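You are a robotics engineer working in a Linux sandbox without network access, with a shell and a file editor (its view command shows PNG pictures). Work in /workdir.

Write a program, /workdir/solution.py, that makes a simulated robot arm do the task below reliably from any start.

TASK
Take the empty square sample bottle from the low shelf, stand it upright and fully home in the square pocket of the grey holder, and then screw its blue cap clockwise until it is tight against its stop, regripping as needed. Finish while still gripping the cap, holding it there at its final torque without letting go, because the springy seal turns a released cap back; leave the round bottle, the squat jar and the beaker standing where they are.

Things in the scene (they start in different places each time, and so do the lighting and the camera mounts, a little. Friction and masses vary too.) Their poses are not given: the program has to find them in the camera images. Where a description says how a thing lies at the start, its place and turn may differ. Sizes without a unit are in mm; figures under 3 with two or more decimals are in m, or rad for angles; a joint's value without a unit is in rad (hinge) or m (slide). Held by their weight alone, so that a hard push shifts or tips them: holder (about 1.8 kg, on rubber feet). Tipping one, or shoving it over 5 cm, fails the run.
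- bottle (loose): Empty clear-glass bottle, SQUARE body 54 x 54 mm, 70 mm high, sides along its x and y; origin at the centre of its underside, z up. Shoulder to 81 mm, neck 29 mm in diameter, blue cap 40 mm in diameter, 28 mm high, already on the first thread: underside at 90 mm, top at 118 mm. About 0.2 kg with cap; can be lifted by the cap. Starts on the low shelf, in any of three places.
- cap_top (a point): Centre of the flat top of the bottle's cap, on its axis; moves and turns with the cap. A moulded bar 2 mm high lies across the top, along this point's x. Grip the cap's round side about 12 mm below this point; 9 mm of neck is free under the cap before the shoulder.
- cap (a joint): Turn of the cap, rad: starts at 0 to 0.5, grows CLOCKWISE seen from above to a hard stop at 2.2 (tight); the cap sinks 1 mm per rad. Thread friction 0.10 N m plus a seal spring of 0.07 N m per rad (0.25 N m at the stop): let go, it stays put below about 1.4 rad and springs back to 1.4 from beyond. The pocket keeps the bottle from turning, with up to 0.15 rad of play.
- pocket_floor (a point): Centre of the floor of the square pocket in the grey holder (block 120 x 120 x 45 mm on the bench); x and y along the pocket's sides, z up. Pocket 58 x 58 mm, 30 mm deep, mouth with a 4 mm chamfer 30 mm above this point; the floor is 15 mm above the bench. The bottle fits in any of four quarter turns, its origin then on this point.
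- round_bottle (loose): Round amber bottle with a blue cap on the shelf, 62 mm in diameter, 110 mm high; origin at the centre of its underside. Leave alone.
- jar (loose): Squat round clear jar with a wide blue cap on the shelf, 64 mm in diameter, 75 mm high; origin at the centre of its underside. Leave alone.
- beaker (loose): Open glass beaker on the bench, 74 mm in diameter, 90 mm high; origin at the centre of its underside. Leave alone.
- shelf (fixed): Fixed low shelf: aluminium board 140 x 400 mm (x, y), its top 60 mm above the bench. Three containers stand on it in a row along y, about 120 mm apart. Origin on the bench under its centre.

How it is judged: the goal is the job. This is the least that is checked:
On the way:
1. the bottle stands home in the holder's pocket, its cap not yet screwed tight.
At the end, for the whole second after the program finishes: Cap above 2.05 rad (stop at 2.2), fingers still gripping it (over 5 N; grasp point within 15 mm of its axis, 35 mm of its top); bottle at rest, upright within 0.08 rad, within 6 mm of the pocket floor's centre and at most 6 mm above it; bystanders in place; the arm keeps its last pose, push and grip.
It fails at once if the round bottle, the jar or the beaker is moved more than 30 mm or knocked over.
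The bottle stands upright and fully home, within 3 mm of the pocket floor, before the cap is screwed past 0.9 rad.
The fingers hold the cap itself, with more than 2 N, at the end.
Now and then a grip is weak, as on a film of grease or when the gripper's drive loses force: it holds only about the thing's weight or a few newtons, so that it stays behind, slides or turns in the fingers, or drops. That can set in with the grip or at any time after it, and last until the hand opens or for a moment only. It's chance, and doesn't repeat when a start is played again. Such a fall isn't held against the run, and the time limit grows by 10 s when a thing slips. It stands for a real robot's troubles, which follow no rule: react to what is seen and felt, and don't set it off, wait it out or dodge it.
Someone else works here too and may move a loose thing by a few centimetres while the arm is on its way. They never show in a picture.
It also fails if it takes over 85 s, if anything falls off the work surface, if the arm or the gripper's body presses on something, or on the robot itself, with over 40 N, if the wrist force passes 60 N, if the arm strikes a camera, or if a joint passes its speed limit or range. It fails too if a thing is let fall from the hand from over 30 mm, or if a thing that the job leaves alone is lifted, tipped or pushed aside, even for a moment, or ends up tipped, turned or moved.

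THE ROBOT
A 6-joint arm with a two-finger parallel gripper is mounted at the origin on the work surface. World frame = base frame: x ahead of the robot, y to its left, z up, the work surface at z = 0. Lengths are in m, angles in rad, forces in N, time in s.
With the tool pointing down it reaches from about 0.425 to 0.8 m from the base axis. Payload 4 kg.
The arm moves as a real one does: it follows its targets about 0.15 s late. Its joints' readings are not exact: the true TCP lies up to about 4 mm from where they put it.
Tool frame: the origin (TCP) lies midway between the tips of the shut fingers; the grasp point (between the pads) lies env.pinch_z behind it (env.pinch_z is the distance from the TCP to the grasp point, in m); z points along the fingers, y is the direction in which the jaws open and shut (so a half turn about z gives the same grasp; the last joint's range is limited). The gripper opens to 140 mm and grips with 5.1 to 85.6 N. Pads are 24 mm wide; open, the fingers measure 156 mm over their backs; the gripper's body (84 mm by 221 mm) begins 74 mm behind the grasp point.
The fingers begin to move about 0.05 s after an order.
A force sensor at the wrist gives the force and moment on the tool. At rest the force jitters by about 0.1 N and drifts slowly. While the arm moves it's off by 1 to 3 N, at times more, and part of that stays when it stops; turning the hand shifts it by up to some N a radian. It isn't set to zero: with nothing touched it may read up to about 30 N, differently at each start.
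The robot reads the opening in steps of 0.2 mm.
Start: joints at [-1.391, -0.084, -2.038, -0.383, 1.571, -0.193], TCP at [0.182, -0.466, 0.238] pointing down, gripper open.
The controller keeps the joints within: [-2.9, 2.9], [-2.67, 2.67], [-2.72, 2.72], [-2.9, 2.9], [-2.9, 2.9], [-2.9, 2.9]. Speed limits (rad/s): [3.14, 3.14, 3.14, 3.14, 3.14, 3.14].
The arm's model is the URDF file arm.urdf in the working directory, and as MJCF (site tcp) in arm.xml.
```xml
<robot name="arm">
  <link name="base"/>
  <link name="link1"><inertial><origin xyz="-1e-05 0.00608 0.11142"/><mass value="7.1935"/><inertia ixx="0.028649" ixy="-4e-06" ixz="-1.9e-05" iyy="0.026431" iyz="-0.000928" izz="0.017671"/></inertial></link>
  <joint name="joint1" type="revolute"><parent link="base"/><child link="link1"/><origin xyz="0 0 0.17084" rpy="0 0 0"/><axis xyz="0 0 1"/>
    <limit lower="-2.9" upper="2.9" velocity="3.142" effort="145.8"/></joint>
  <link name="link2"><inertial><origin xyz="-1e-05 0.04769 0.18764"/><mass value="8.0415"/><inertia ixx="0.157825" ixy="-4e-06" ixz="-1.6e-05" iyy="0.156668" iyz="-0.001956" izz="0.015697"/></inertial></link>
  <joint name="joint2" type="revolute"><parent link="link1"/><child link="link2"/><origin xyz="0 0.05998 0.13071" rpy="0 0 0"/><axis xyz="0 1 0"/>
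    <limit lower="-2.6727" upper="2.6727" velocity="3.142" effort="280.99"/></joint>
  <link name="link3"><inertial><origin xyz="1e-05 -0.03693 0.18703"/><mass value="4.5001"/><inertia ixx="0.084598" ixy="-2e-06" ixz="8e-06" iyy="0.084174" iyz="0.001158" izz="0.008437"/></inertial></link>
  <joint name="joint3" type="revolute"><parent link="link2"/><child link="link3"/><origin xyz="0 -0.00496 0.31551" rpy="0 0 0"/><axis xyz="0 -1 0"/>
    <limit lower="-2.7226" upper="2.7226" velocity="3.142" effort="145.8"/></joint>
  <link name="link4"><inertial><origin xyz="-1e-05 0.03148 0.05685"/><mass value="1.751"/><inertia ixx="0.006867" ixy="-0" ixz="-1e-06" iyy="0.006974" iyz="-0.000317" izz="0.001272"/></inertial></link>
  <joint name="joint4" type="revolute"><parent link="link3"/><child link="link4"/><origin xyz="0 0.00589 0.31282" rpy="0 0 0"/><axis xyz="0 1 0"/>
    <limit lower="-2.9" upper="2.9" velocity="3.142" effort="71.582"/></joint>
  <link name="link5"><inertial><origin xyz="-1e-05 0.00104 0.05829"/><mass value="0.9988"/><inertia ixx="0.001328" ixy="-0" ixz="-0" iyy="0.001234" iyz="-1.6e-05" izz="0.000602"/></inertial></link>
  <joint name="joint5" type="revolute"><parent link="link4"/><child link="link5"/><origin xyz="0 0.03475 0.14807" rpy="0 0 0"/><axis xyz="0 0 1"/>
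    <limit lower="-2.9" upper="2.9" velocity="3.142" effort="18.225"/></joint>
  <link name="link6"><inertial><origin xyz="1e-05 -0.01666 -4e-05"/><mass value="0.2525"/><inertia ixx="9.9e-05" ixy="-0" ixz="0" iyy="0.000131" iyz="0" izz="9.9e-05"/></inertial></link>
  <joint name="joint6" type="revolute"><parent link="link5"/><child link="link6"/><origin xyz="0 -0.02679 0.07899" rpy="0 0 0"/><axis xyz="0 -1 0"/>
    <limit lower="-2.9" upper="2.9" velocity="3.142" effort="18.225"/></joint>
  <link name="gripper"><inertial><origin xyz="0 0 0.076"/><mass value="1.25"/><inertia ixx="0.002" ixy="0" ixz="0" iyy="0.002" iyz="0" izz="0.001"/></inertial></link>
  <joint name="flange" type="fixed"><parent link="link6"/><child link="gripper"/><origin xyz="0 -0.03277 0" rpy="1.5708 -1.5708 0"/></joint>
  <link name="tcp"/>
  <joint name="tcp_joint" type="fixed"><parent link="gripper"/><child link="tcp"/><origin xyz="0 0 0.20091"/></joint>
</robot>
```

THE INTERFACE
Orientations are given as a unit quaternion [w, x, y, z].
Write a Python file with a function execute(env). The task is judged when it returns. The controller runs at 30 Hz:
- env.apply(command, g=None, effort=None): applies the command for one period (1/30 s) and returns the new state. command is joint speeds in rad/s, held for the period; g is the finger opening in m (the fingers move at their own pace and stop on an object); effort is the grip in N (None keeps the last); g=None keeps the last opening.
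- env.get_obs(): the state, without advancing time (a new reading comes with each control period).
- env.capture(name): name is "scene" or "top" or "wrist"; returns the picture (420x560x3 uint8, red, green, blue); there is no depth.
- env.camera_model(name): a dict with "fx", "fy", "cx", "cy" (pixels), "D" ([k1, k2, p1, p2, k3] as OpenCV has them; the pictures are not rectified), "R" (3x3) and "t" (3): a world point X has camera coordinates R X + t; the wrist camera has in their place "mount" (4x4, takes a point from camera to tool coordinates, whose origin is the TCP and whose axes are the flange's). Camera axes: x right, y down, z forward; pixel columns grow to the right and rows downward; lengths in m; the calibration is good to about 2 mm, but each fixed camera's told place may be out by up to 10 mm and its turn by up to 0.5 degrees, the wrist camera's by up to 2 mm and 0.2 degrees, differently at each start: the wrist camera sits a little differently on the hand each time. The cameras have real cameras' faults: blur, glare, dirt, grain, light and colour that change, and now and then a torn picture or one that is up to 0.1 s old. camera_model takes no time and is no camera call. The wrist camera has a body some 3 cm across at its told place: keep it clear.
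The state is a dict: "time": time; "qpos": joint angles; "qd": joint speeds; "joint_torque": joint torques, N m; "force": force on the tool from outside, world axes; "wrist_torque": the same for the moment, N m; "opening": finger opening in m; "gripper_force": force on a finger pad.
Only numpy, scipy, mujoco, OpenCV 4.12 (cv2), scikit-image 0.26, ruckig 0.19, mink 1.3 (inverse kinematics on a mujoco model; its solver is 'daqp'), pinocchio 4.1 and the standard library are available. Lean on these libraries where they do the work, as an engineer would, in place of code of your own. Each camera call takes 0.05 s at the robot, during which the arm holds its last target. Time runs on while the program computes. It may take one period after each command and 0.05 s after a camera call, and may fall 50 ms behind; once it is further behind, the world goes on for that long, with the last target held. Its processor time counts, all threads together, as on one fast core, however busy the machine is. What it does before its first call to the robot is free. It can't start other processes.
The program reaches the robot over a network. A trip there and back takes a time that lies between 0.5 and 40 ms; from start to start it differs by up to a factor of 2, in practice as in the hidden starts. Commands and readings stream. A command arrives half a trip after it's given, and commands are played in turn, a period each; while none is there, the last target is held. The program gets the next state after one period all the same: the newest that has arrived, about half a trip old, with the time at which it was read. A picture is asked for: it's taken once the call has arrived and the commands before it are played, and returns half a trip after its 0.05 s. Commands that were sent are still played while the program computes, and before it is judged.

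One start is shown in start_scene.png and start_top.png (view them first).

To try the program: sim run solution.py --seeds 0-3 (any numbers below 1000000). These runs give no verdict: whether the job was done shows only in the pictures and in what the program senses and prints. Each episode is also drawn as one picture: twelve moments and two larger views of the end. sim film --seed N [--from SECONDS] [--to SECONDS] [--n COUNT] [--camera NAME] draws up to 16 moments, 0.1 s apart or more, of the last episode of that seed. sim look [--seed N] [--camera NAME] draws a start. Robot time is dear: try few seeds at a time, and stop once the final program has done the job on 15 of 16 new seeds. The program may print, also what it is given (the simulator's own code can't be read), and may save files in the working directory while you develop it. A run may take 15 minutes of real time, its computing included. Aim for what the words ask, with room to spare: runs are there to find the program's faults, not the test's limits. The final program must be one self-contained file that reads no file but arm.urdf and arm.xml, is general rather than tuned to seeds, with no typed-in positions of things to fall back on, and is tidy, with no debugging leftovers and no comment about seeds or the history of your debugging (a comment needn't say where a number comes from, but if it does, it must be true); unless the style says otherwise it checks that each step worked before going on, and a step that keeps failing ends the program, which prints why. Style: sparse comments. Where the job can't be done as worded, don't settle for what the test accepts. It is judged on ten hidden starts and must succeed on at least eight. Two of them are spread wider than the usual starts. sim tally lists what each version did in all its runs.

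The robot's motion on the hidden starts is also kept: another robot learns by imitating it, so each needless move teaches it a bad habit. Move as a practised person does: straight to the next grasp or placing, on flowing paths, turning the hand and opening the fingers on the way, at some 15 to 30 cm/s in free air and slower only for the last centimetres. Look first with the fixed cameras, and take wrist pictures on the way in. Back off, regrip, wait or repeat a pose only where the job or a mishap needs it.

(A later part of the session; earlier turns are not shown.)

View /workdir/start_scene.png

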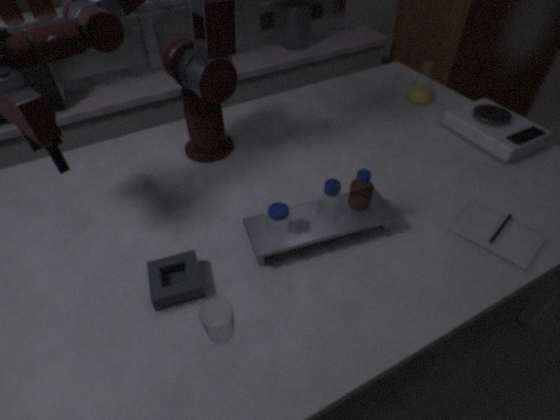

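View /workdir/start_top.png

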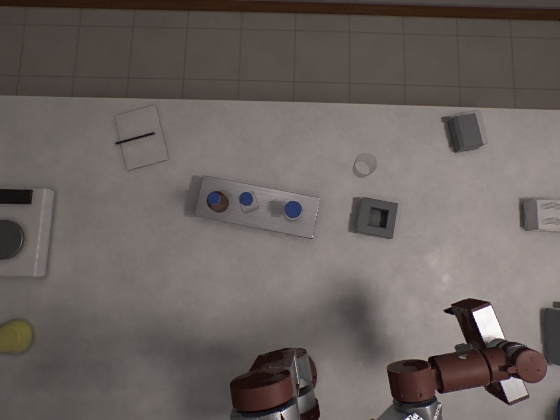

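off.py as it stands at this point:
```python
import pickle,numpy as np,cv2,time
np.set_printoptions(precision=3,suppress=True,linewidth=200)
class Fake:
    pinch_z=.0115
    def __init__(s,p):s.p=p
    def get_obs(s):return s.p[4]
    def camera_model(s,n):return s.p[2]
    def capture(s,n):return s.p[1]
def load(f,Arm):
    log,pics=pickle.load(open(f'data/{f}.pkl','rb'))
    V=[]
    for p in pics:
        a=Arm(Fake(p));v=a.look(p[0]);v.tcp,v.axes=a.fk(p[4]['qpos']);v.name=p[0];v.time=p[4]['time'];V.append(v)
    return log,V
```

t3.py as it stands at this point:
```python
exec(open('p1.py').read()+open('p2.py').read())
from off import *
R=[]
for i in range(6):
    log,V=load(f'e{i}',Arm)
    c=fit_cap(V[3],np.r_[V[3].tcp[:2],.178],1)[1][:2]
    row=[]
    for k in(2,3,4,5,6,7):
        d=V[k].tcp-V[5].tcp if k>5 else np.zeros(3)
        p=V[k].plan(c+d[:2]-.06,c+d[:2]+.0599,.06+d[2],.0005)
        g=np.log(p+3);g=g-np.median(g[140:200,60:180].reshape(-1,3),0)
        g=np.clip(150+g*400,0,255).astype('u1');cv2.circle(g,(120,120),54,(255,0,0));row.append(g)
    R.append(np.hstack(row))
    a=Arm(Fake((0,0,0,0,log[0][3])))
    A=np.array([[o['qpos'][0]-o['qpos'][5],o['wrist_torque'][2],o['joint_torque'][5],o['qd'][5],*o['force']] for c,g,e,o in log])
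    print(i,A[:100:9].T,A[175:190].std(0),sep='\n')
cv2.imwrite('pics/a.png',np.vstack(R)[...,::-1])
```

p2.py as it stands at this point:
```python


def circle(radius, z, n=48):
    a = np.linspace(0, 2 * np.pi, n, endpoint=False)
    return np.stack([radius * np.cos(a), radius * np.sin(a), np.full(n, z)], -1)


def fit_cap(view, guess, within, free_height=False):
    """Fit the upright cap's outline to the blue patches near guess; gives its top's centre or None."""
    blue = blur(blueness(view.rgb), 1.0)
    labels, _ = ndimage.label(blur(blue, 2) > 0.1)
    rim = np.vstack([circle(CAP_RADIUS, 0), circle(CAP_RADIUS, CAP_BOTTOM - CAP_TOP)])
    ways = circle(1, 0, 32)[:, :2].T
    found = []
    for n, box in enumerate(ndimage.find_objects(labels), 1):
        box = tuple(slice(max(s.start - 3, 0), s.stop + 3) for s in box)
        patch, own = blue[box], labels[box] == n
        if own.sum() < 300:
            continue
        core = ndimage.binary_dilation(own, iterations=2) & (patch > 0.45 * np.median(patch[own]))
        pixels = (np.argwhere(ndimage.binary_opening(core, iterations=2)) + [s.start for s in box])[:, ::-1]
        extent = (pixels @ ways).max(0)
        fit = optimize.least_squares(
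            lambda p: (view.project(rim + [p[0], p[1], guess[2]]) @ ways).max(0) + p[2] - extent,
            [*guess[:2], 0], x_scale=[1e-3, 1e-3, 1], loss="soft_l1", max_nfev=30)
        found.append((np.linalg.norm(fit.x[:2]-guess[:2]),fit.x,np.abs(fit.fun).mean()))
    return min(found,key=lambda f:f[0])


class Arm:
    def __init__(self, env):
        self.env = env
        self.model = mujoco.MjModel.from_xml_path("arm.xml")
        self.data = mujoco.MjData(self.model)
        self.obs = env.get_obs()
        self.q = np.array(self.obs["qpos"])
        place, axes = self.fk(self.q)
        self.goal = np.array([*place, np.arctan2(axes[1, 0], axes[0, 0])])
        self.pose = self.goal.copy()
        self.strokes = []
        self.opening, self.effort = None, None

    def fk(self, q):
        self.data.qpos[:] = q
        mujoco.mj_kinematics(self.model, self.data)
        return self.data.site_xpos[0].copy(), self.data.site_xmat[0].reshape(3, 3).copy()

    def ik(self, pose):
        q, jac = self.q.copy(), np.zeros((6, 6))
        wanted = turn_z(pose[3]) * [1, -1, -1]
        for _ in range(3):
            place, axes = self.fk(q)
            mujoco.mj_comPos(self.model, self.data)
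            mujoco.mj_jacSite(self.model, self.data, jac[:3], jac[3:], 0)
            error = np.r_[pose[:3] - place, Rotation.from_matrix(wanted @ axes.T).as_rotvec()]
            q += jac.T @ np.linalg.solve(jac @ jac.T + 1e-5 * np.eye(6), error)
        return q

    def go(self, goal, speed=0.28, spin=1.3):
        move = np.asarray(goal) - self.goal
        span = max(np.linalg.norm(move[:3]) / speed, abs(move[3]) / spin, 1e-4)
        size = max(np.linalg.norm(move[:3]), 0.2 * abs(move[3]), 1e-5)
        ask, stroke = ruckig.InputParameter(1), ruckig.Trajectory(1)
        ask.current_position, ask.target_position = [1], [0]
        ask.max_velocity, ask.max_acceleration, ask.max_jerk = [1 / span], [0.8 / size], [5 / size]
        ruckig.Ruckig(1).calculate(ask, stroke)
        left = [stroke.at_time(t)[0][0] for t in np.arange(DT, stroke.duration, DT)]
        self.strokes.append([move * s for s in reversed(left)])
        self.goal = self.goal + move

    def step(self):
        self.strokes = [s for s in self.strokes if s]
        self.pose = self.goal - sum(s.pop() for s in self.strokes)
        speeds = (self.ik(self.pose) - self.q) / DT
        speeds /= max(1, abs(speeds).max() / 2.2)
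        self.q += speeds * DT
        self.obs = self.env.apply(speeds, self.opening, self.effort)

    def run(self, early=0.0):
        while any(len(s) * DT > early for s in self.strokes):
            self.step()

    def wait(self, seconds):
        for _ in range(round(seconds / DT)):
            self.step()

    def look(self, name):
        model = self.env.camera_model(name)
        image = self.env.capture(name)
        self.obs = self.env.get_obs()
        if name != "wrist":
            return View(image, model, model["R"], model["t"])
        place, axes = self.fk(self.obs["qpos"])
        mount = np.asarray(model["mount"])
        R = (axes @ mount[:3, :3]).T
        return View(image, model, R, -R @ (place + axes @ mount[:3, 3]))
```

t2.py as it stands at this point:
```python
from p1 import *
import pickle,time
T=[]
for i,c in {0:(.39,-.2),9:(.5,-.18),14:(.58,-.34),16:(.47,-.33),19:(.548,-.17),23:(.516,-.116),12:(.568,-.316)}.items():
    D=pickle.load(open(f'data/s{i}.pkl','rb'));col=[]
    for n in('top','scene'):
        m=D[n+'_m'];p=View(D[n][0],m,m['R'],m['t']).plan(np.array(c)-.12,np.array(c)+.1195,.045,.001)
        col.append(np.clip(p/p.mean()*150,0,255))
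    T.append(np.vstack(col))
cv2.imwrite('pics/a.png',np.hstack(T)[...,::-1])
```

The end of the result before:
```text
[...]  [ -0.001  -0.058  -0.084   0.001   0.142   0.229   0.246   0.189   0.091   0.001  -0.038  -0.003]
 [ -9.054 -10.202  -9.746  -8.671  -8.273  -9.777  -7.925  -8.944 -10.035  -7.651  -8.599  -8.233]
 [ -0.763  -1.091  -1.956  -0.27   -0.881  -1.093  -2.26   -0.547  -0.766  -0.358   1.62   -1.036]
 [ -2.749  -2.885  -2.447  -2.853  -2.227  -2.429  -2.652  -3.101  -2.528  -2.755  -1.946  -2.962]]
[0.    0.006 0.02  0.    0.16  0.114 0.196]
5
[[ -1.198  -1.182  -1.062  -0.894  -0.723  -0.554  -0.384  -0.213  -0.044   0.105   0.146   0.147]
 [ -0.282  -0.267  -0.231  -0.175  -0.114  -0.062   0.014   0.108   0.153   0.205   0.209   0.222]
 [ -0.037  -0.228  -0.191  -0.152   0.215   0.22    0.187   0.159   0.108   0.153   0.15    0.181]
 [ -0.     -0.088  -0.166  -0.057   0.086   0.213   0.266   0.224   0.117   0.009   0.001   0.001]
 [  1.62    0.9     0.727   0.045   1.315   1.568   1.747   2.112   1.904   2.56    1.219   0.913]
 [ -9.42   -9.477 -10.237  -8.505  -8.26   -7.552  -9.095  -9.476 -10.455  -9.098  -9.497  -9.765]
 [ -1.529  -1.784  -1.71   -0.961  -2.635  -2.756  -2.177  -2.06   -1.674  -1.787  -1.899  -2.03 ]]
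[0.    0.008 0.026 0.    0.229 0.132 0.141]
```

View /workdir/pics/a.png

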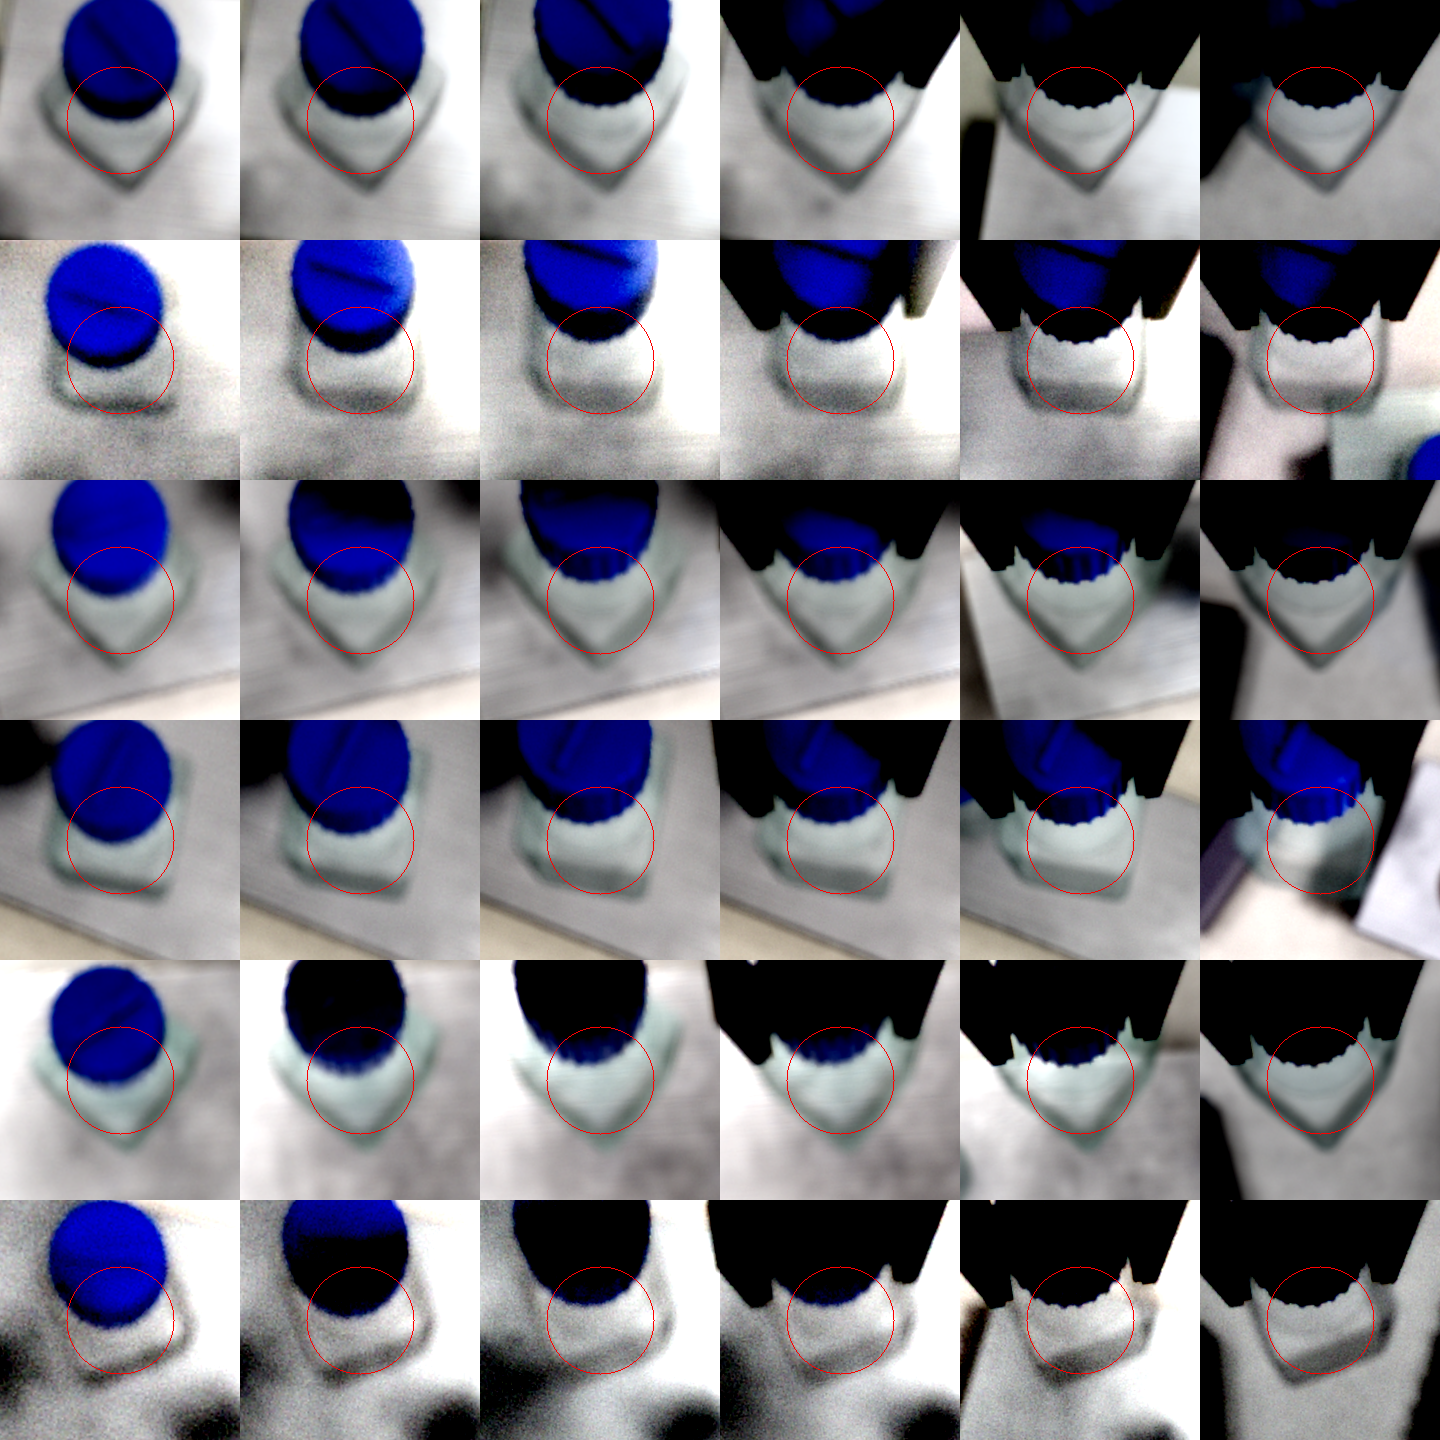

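```bash
cd /workdir; python3 - <<'E'
s=open('p2.py').read()
a,b=s.index('def fit_cap'),s.index('class Arm')
open('p2b.py','w').write('\n\n'+s[b:])
s=s[:a]+'''CAP_RIMS = np.vstack([circle(CAP_RADIUS, 0, 96), circle(CAP_RADIUS, CAP_BOTTOM - CAP_TOP, 96)])
WAYS = circle(1, 0)[:, :2]


def fit_cap(view, top, free_height=False):
    """Settle an upright cap's outline on the picture's edges: (centre of its top, share of it that fits)."""
    top, red = np.array(top, float), blur(view.rgb[..., 0], 1.0)
    free = np.eye(3)[:3 if free_height else 2]
    for reach in (12, 7, 4):
        rim = CAP_RIMS[(view.project(CAP_RIMS + top) @ WAYS.T).argmax(0)] + top
        pixels, steps = view.project(rim), np.arange(-reach, reach + 0.1, 0.5)
        rise = np.gradient(sample(red, pixels[:, None] + steps[:, None] * WAYS[:, None]), axis=1)
        seen = rise.max(1) > 0.25 * np.percentile(rise.max(1), 80)
        if seen.sum() < 12:
            return top, 0.0
        gap = steps[rise.argmax(1)][seen]
        per_mm = np.stack([((view.project(rim + 0.001 * d) - pixels) * WAYS).sum(1)[seen] for d in free], 1)
        fit = optimize.least_squares(lambda p: per_mm @ p - gap, np.zeros(len(free)), lambda p: per_mm.copy(),
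                                     loss="cauchy", f_scale=reach / 3, max_nfev=10)
        top += 0.001 * fit.x @ free
    return top, np.sum(abs(fit.fun) < 2) / len(WAYS)


def body_scores(view, top):
    """For each of BODY_YAWS, how well the picture shows the glass walls as dark bands."""
    base = top - CAP_TOP * UP
    angle = (BODY_YAWS[:, None] + QUARTER * np.arange(4)).reshape(-1, 1)
    out = np.stack([np.cos(angle), np.sin(angle), 0 * angle], -1)
    side = base + np.cross(UP, out) * np.linspace(-0.023, 0.023, 16)[:, None]
    facing = (out @ (view.eye - base) > BODY_HALF)[..., None]
    outer = side + BODY_HALF * out + ~facing * BODY_TOP * UP
    inner = side + np.interp(out @ (view.eye - base), [0.03, 0.05], [0.023, 0.0265])[..., None] * out + BODY_TOP * UP
    clear = np.ones(view.rgb.shape[:2], np.float32)
    cv2.fillConvexPoly(clear, cv2.convexHull(view.project(CAP_RIMS * [1.2, 1.2, 1] + top).astype(np.int32)), 0)
    grey, score = blur(np.log(view.rgb.mean(2) + 3), 1.0), 0
    for edge, sign in ((outer, 1), (inner, -1)):
        a, b = view.project(edge + 0.0015 * out), view.project(edge - 0.0015 * out)
        score = score + sign * np.tanh((sample(grey, a) - sample(grey, b)) / 0.06)
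    return (score * sample(clear, b)).reshape(len(BODY_YAWS), -1).mean(1)
'''
s=s.replace('WAYS = circle(1, 0)[:, :2]\n','WAYS = circle(1, 0)[:, :2]\nBODY_YAWS = np.radians(np.arange(90))\n')
open('p2.py','w').write(s)
E
cat > t3.py <<'E'
exec(open('p1.py').read()+open('p2.py').read()+open('p2b.py').read())
from off import *
for i in range(6):
    log,V=load(f'e{i}',Arm)
    print(i,find_holder(V[0],V[1]))
    for k in range(2,10):
        v=V[k];g=np.r_[V[4].tcp[:2]-[.005,0],.178]+(v.tcp-V[5].tcp if k>5 else 0)
        t=time.process_time()
        c,q=fit_cap(v,g);c2,q2=fit_cap(v,g,True);s=body_scores(v,c)
        d=(v.tcp-V[5].tcp if k>5 else 0)
        t1=time.process_time()
        h=match_holder(v,V[9].tcp[:2],.045,.002,np.arange(30)*QUARTER/30) if k>6 else ''
        h2=match_holder(v,h[1],.004,.001,h[2]+np.radians(np.arange(-4,5)*.7)) if k>6 else ''
        print('  ',k,((c-d)*1e3).round(1),'%.2f'%q,((c2-d)*1e3).round(1),'%.2f'%q2,s.argmax(),'%.2f %.2f'%(s.max(),np.median(s)),*([np.hstack(h),np.hstack(h2)] if h else []),'%.0f %.0f'%((t1-t)*1e3,(time.process_time()-t1)*1e3))
E
python3 t3.py
```

```text
0 (np.float32(0.6422096), array([ 0.392, -0.187]), np.float64(1.0471975511965976))
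   2 [600.1  81.3 178. ] 0.90 [595.6  81.2 164.9] 1.00 52 0.74 0.27 14 0
   3 [599.6  81.1 178. ] 0.98 [596.5  81.1 170. ] 1.00 54 0.77 0.26 12 0
   4 [599.5  81.  178. ] 0.81 [596.5  80.9 172.3] 1.00 53 0.76 0.27 12 0
   5 [599.6  81.2 178. ] 0.67 [596.3  81.3 171.7] 0.81 50 0.78 0.28 13 0
   6 [599.4  81.2 178. ] 0.73 [597.   81.4 173. ] 0.81 49 0.82 0.25 14 0
   7 [599.4  81.1 178. ] 0.75 [597.   81.3 172.9] 0.81 49 0.87 0.29 [ 0.453  0.379 -0.206  0.995] [ 0.333  0.378 -0.206  1.019] 12 38
   8 [599.4  81.1 178. ] 0.69 [596.9  81.3 172.9] 0.79 30 0.15 -0.06 [ 0.425  0.388 -0.193  0.995] [ 0.331  0.386 -0.194  1.007] 13 36
   9 [599.3  81.1 178. ] 0.69 [596.4  81.4 171.8] 0.81 60 0.44 0.14 [ 0.322  0.417 -0.216  0.89 ] [ 0.24   0.415 -0.215  0.939] 14 36
1 (np.float32(0.72564554), array([ 0.507, -0.207]), np.float64(1.3613568165555772))
   2 [573.9 135.5 178. ] 0.96 [571.1 134.7 168.5] 1.00 4 0.56 0.06 14 0
   3 [573.6 135.1 178. ] 0.96 [570.6 134.8 170.5] 1.00 89 0.64 0.20 13 0
   4 [573.7 135.1 178. ] 0.77 [570.3 134.8 172. ] 1.00 87 0.58 0.19 13 0
   5 [573.7 136.5 178. ] 0.58 [569.9 136.1 171.1] 0.83 87 0.60 0.27 13 0
   6 [573.4 136.3 178. ] 0.73 [571.  136.2 173.3] 0.83 88 0.70 0.22 13 0
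   7 [573.4 136.4 178. ] 0.71 [570.9 136.1 173. ] 0.83 87 0.69 0.28 [ 0.624  0.513 -0.238  1.257] [ 0.483  0.514 -0.239  1.293] 12 36
   8 [573.4 136.2 178. ] 0.75 [570.7 136.2 172.7] 0.81 34 0.13 -0.09 [ 0.564  0.514 -0.225  1.309] [ 0.449  0.515 -0.225  1.321] 12 36
   9 [573.5 136.3 178. ] 0.69 [570.4 136.1 172.1] 0.77 34 0.02 -0.18 [ 0.449  0.514 -0.225  1.309] [ 0.365  0.51  -0.225  1.309] 12 35
2 (np.float32(0.6793365), array([ 0.576, -0.192]), np.float64(1.3613568165555772))
   2 [537.8 148.4 178. ] 1.00 [533.8 147.8 166.3] 1.00 44 0.72 0.24 12 0
   3 [537.8 148.4 178. ] 0.85 [534.3 147.9 169.4] 1.00 44 0.73 0.23 12 0
   4 [537.7 148.4 178. ] 0.79 [534.3 148.  171.7] 1.00 44 0.75 0.22 12 0
   5 [537.2 148.3 178. ] 0.56 [533.7 148.5 170.7] 0.83 36 0.66 0.28 12 0
   6 [537.7 148.8 178. ] 0.60 [534.3 148.5 171.7] 0.81 37 0.76 0.29 12 0
   7 [537.1 148.4 178. ] 0.58 [534.3 148.5 171.9] 0.81 37 0.76 0.31 [ 0.649  0.571 -0.213  1.361] [ 0.479  0.572 -0.214  1.386] 12 37
   8 [538.  148.8 178. ] 0.48 [534.2 148.4 171.4] 0.71 67 0.20 -0.05 [ 0.477  0.568 -0.198  1.361] [ 0.346  0.569 -0.199  1.374] 13 37
   9 [537.9 149.1 178. ] 0.48 [533.7 148.3 170.5] 0.79 33 0.07 -0.08 [ 0.474  0.585 -0.208  1.414] [ 0.36   0.586 -0.209  1.389] 13 37
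3 (np.float32(0.66982496), array([ 0.515, -0.241]), np.float64(0.9424777960769379))
   2 [655.7 225.7 178. ] 0.96 [652.6 225.5 168. ] 1.00 84 0.52 0.11 13 0
   3 [655.5 225.4 178. ] 0.92 [652.9 225.3 171. ] 0.94 79 0.52 0.16 13 0
   4 [655.4 225.3 178. ] 0.79 [652.8 225.2 172.7] 0.83 80 0.51 0.15 12 0
   5 [655.5 226.4 178. ] 0.85 [652.7 225.9 172.2] 0.92 78 0.51 0.20 13 0
   6 [655.6 226.5 178. ] 0.83 [653.3 226.1 173.4] 0.88 72 0.53 0.19 13 0
   7 [655.5 226.8 178. ] 0.77 [652.9 226.1 172.7] 0.92 67 0.55 0.27 [ 0.427  0.496 -0.247  0.942] [ 0.294  0.495 -0.247  0.967] 12 37
   8 [655.6 226.9 178. ] 0.79 [652.9 226.1 172.8] 0.92 82 0.13 0.05 [ 0.479  0.504 -0.215  0.995] [ 0.38   0.503 -0.217  1.007] 13 37
   9 [655.6 226.9 178. ] 0.77 [652.7 226.1 172.2] 0.92 38 0.18 0.06 [ 0.449  0.504 -0.215  0.995] [ 0.367  0.502 -0.217  0.97 ] 13 37
4 (np.float32(0.735812), array([ 0.601, -0.243]), np.float64(0.20943951023931953))
   2 [522.1 194.8 178. ] 0.60 [513.3 192.9 152.1] 0.83 51 0.54 0.13 14 0
   3 [522.2 194.5 178. ] 0.62 [515.7 193.3 163.4] 1.00 49 0.55 0.20 13 0
   4 [522.4 194.7 178. ] 0.54 [516.  193.2 166.8] 1.00 47 0.51 0.21 13 0
   5 [521.4 193.4 178. ] 0.33 [515.5 193.9 166. ] 0.88 42 0.68 0.29 14 0
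   6 [521.5 195.1 178. ] 0.48 [517.1 194.3 170.1] 0.83 44 0.67 0.30 13 0
   7 [521.5 194.7 178. ] 0.48 [517.1 194.3 169.9] 0.83 44 0.75 0.33 [ 0.619  0.616 -0.26   0.209] [ 0.478  0.613 -0.259  0.246] 12 36
   8 [521.5 194.4 178. ] 0.40 [516.8 194.1 169.2] 0.81 82 0.24 0.16 [ 0.6    0.612 -0.246  0.262] [ 0.451  0.613 -0.246  0.25 ] 14 37
   9 [521.9 195.1 178. ] 0.42 [516.4 193.9 168.4] 0.75 25 -0.07 -0.19 [ 0.525  0.61  -0.247  0.262] [ 0.407  0.61  -0.247  0.25 ] 13 37
5 (np.float32(0.7309496), array([ 0.467, -0.2  ]), np.float64(0.10471975511965977))
   2 [436.1 154.6 178. ] 0.90 [432.6 153.8 166.1] 1.00 16 0.63 0.11 12 0
   3 [436.3 154.2 178. ] 0.79 [432.3 153.5 168.1] 1.00 14 0.63 0.18 12 0
   4 [436.8 154.3 178. ] 0.62 [432.1 153.5 170.1] 1.00 15 0.56 0.16 12 0
   5 [436.4 153.3 178. ] 0.40 [431.6 153.4 168.8] 0.83 18 0.60 0.22 12 0
   6 [436.5 154.2 178. ] 0.56 [432.6 153.8 171. ] 0.85 23 0.66 0.33 12 0
   7 [436.4 154.1 178. ] 0.54 [432.8 153.7 171.2] 0.85 21 0.69 0.30 [ 0.64   0.479 -0.231  0.052] [ 0.476  0.479 -0.232  0.077] 12 36
   8 [436.4 153.9 178. ] 0.54 [432.6 153.7 170.8] 0.85 70 0.08 -0.14 [ 0.517  0.478 -0.205  0.052] [ 0.386  0.479 -0.205  0.089] 13 38
   9 [436.5 153.8 178. ] 0.48 [432.5 153.6 170.5] 0.85 71 0.26 -0.07 [ 0.373  0.478 -0.205  0.052] [ 0.27   0.479 -0.204  0.04 ] 13 36
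```

```bash
cd /workdir; cat > t4.py <<'E'
exec(open('p1.py').read()+open('p2.py').read()+open('p2b.py').read())
from off import *
R=[]
for i in (0,2,3,5):
    log,V=load(f'e{i}',Arm);row=[]
    for k in(3,4,6,7):
        v=V[k];g=np.r_[V[4].tcp[:2]-[.005,0],.178]+(v.tcp-V[5].tcp if k>5 else 0)
        c,q=fit_cap(v,g)
        p=v.plan(c[:2]-.05,c[:2]+.0499,c[2]-.118,.00025)
        g=np.log(blur(p,2)+3).mean(2);g=g-np.median(g[240:340,100:300])
        row.append(np.clip(140+g*600,0,255).astype('u1'))
    R.append(np.hstack(row))
cv2.imwrite('pics/a.png',np.vstack(R))
E
python3 t4.py
```

View /workdir/pics/a.png

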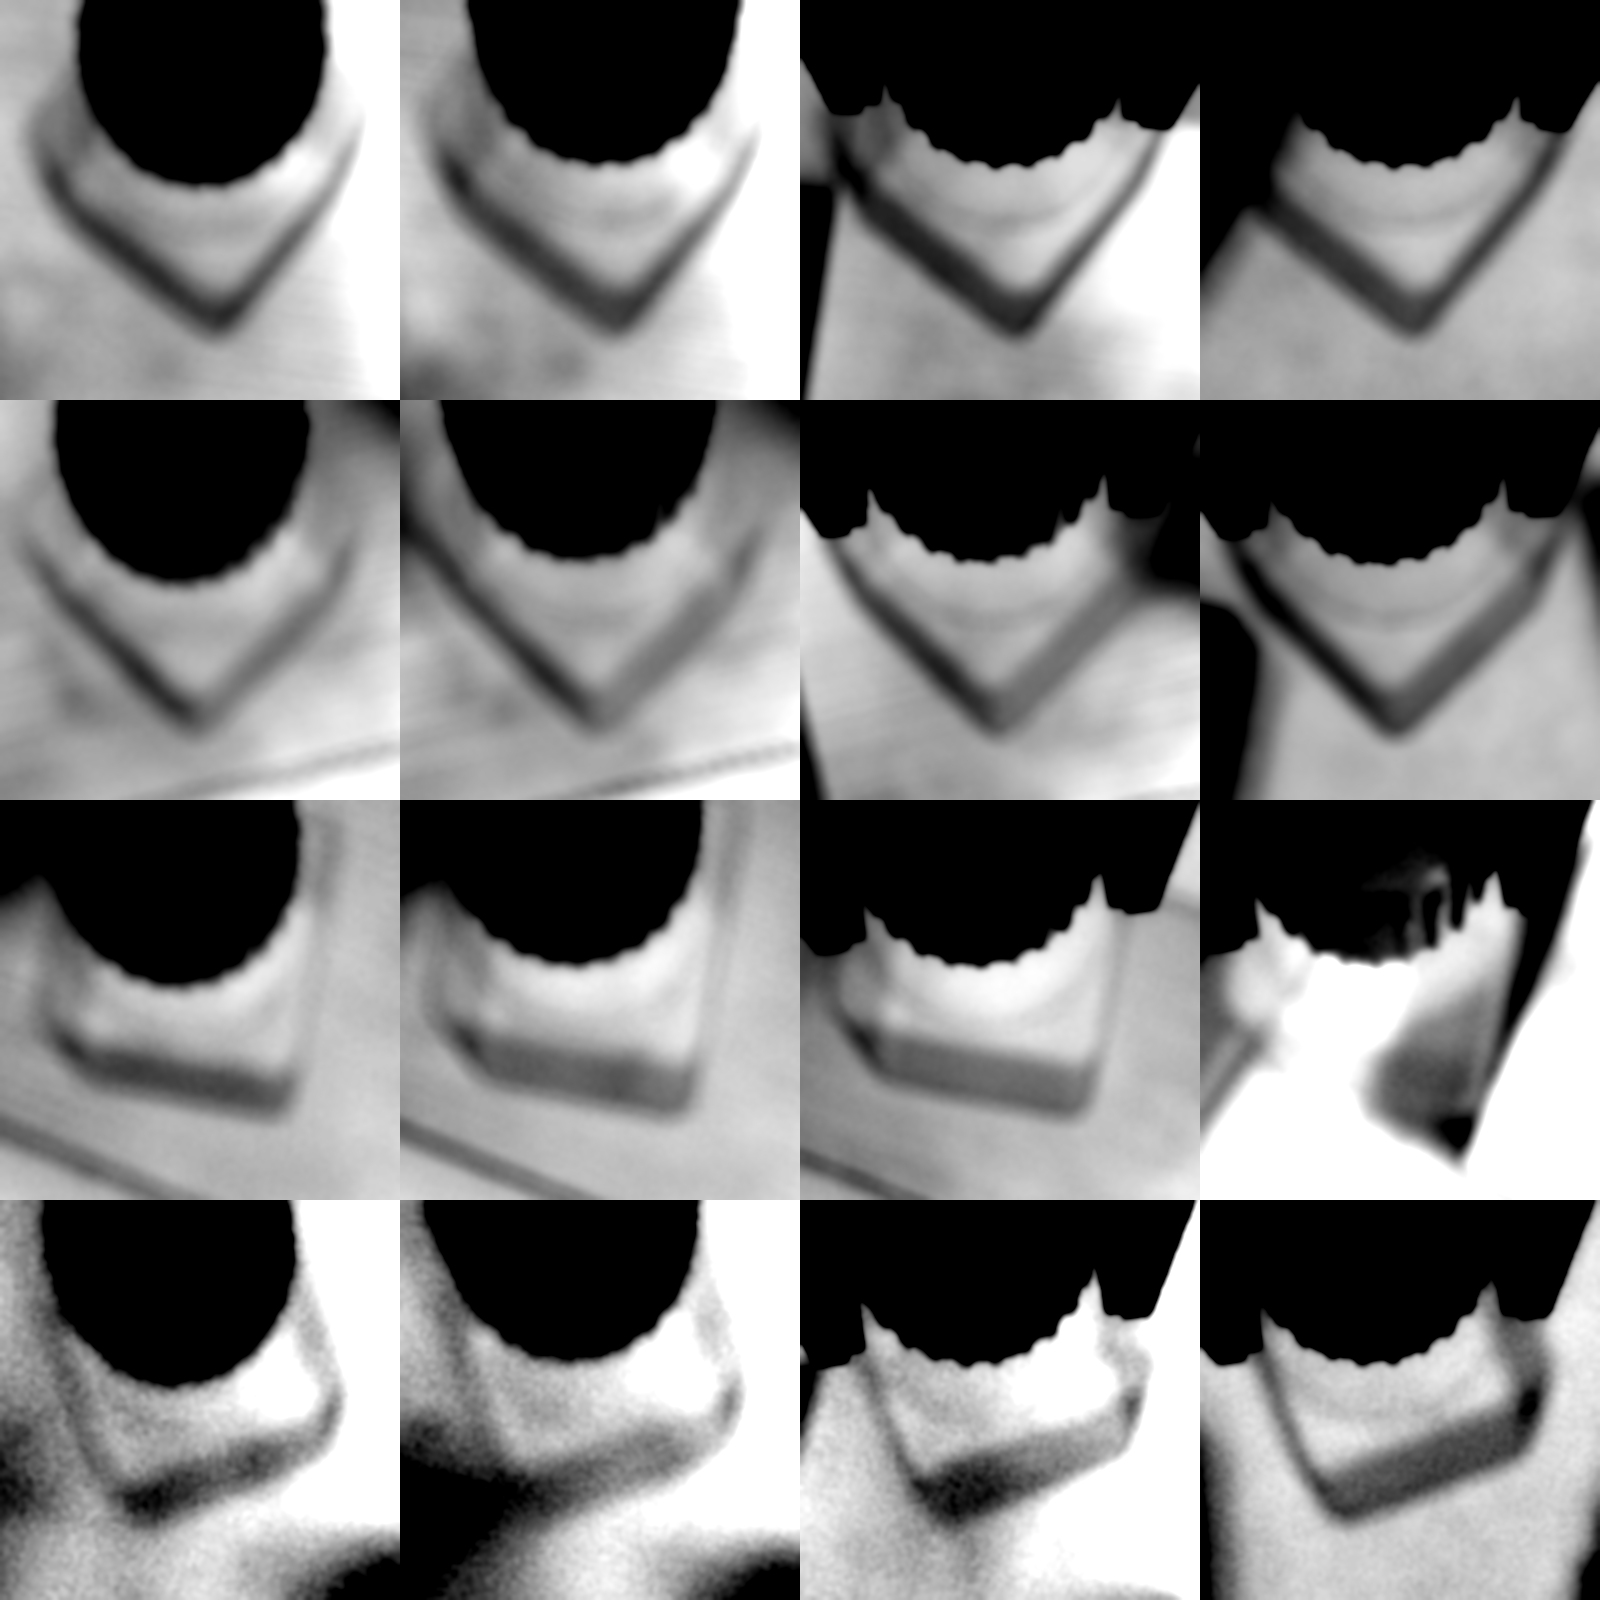

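```bash
cd /workdir; python3 - <<'E'
s=open('p2.py').read()
s=s.replace('def fit_cap(view, top, free_height=False):','def fit_cap(view, top, free=np.eye(3)[:2]):').replace('    free = np.eye(3)[:3 if free_height else 2]\n','')
a,b=s.index('        per_mm ='),s.index('    return top, np.sum')
s=s[:a]+'''        shifts = [((view.project(rim + 0.001 * d) - pixels) * WAYS).sum(1) for d in free]
        A = np.column_stack([*shifts, np.ones(len(WAYS))])[seen]
        fit = optimize.least_squares(lambda p: A @ p - gap, np.zeros(3), lambda p: A.copy(),
                                     loss="cauchy", f_scale=reach / 3, max_nfev=10)
        top += 0.001 * fit.x[:2] @ free
        margin = np.clip(margin + fit.x[2], -4, 1)
'''+s[b:]
s=s.replace('    for reach in (12','    margin = -1.5\n    for reach in (12').replace('pixels[:, None] + steps[:, None]','pixels[:, None] + (margin + steps[:, None])')
s+='''

def body_yaw(view, top):
    """The body's turn and how clearly it shows: the walls' bands are sharpest when averaged along them."""
    scores = body_scores(view, top)
    base, grey = top - CAP_TOP * UP, blur(np.log(view.rgb.mean(2) + 3), 0.8)
    rough, turns = BODY_YAWS[scores.argmax()], np.radians(np.arange(-14, 14.1, 0.5))
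    u, v = np.mgrid[0.008:0.038:0.001, -0.02:0.0201:0.002]
    sharpness = 0
    for wall in rough + QUARTER * np.arange(4):
        if turn_z(wall)[:, 0] @ (view.eye - base) > 0.55 * np.linalg.norm((view.eye - base)[:2]):
            grids = np.vstack([np.stack([u, v, 0 * u], -1) @ turn_z(wall + t).T for t in turns])
            strips = sample(grey, view.project(grids + base)).reshape(-1, *u.shape)
            bend = ndimage.gaussian_filter1d(strips - strips.mean(), 1.6, axis=1, order=2)[:, 4:-4]
            sharpness = sharpness + (np.tanh(bend / 0.01).mean(2) ** 2).mean(1)
    return rough + turns[sharpness.argmax()], scores.max(), sharpness.max()
'''
open('p2.py','w').write(s)
E
cat > t3.py <<'E'
exec(open('p1.py').read()+open('p2.py').read()+open('p2b.py').read())
from off import *
for i in range(6):
    log,V=load(f'e{i}',Arm)
    print(i)
    for k in range(2,10):
        v=V[k];d=(v.tcp-V[5].tcp if k>5 else 0);g=np.r_[V[4].tcp[:2]-[.005,0],.178]+d
        t=time.process_time()
        c,q=fit_cap(v,g);y,s,sh=body_yaw(v,c)
        if k==3:c3=c
        c2,q2=fit_cap(v,c3+d,np.array([v.axes[:,1],UP])) if k>3 else (c,q)
        t1=time.process_time()
        print('  ',k,((c-d)*1e3).round(1),'%.2f'%q,((c2-d)*1e3).round(1),'%.1f %.2f %.3f'%(np.degrees(y)%90,s,sh),'%.0f'%((t1-t)*1e3))
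E
python3 t3.py
```

```text
0
   2 [599.7  81.2 178. ] 1.00 [599.7  81.2 178. ] 51.5 0.75 0.407 19
   3 [599.4  81.1 178. ] 1.00 [599.4  81.1 178. ] 51.5 0.76 0.398 15
   4 [599.1  80.9 178. ] 1.00 [599.4  80.9 178.6] 51.0 0.75 0.394 18
   5 [599.2  81.3 178. ] 0.81 [599.4  81.3 178.4] 51.5 0.77 0.419 17
   6 [599.3  81.3 178. ] 0.81 [599.4  81.3 178.3] 51.5 0.82 0.549 17
   7 [599.3  81.3 178. ] 0.81 [599.4  81.3 178.2] 51.0 0.87 0.454 17
   8 [599.2  81.3 178. ] 0.77 [599.4  81.3 178.5] 43.0 0.15 0.056 15
   9 [599.3  81.3 178. ] 0.81 [599.4  81.3 178.3] 49.0 0.43 0.061 15
1
   2 [573.5 135.4 178. ] 1.00 [573.5 135.4 178. ] 87.5 0.57 0.218 15
   3 [573.4 135.  178. ] 1.00 [573.4 135.  178. ] 86.5 0.64 0.137 15
   4 [573.2 135.1 178. ] 0.98 [573.4 135.1 178.5] 88.0 0.59 0.102 18
   5 [573.1 136.3 178. ] 0.83 [573.3 136.3 178.4] 88.0 0.60 0.105 17
   6 [573.2 136.3 178. ] 0.83 [573.3 136.3 178.3] 87.0 0.70 0.177 19
   7 [573.1 136.4 178. ] 0.81 [573.3 136.4 178.4] 86.5 0.70 0.179 18
   8 [573.2 136.3 178. ] 0.81 [573.3 136.4 178.2] 28.0 0.13 0.062 18
   9 [573.1 136.3 178. ] 0.79 [573.3 136.4 178.4] 20.5 0.03 0.067 15
2
   2 [537.6 148.2 178. ] 1.00 [537.6 148.2 178. ] 44.5 0.73 0.244 15
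   3 [537.4 148.3 178. ] 1.00 [537.4 148.3 178. ] 45.0 0.73 0.261 14
   4 [537.1 148.3 178. ] 1.00 [537.4 148.4 178.5] 45.0 0.75 0.256 17
   5 [537.1 148.8 178. ] 0.81 [537.3 148.8 178.4] 46.0 0.65 0.063 15
   6 [537.2 148.8 178. ] 0.79 [537.3 148.8 178.2] 44.5 0.75 0.323 16
   7 [537.2 148.9 178. ] 0.81 [537.3 148.9 178.3] 44.5 0.76 0.498 16
   8 [537.2 148.9 178. ] 0.69 [537.3 148.8 178.2] 81.0 0.21 0.059 15
   9 [537.2 148.8 178. ] 0.79 [537.3 148.8 178.3] 45.0 0.09 0.151 14
3
   2 [655.5 225.8 178. ] 1.00 [655.5 225.8 178. ] 79.0 0.52 0.184 14
   3 [655.4 225.7 178. ] 0.94 [655.4 225.7 178. ] 79.0 0.53 0.157 13
   4 [655.2 225.7 178. ] 0.83 [655.4 225.6 178.4] 79.5 0.51 0.112 15
   5 [655.4 226.4 178. ] 0.92 [655.3 226.4 177.9] 79.5 0.52 0.117 15
   6 [655.4 226.5 178. ] 0.88 [655.3 226.4 177.7] 79.0 0.52 0.133 15
   7 [655.3 226.5 178. ] 0.92 [655.2 226.5 177.9] 50.0 0.43 0.024 16
   8 [655.4 226.5 178. ] 0.92 [655.2 226.5 177.7] 73.5 0.12 0.049 17
   9 [655.3 226.5 178. ] 0.92 [655.3 226.5 177.8] 54.0 0.17 0.070 16
4
   2 [520.  194.4 178. ] 0.85 [520.  194.4 178. ] 51.5 0.64 0.231 17
   3 [521.  194.4 178. ] 1.00 [521.  194.4 178. ] 51.0 0.64 0.181 18
   4 [521.1 194.2 178. ] 0.96 [521.  194.2 178. ] 50.5 0.60 0.175 20
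   5 [521. 195. 178.] 0.85 [520.9 194.9 177.7] 52.5 0.64 0.091 17
   6 [520.6 195.1 178. ] 0.81 [520.8 195.1 178.4] 52.0 0.71 0.317 19
   7 [520.8 195.1 178. ] 0.83 [520.8 195.1 178.1] 51.5 0.76 0.253 18
   8 [520.7 195.  178. ] 0.83 [520.8 195.1 178.2] 35.0 0.28 0.073 18
   9 [520.7 195.  178. ] 0.79 [520.9 195.  178.2] 20.5 0.01 0.044 17
5
   2 [435.9 154.6 178. ] 1.00 [435.9 154.6 178. ] 21.0 0.63 0.308 15
   3 [435.9 154.1 178. ] 1.00 [435.9 154.1 178. ] 21.0 0.64 0.242 15
   4 [435.7 154.2 178. ] 0.98 [435.9 154.3 178.6] 21.0 0.58 0.163 18
   5 [435.8 154.1 178. ] 0.83 [435.9 154.2 178.2] 21.0 0.59 0.176 15
   6 [435.9 154.3 178. ] 0.85 [435.9 154.3 178.2] 21.0 0.66 0.247 17
   7 [435.8 154.4 178. ] 0.83 [435.9 154.4 178.1] 21.0 0.70 0.244 17
   8 [435.9 154.3 178. ] 0.85 [435.9 154.3 178.1] 75.5 0.08 0.068 17
   9 [435.9 154.3 178. ] 0.83 [435.9 154.3 177.9] 85.0 0.20 0.025 17
```

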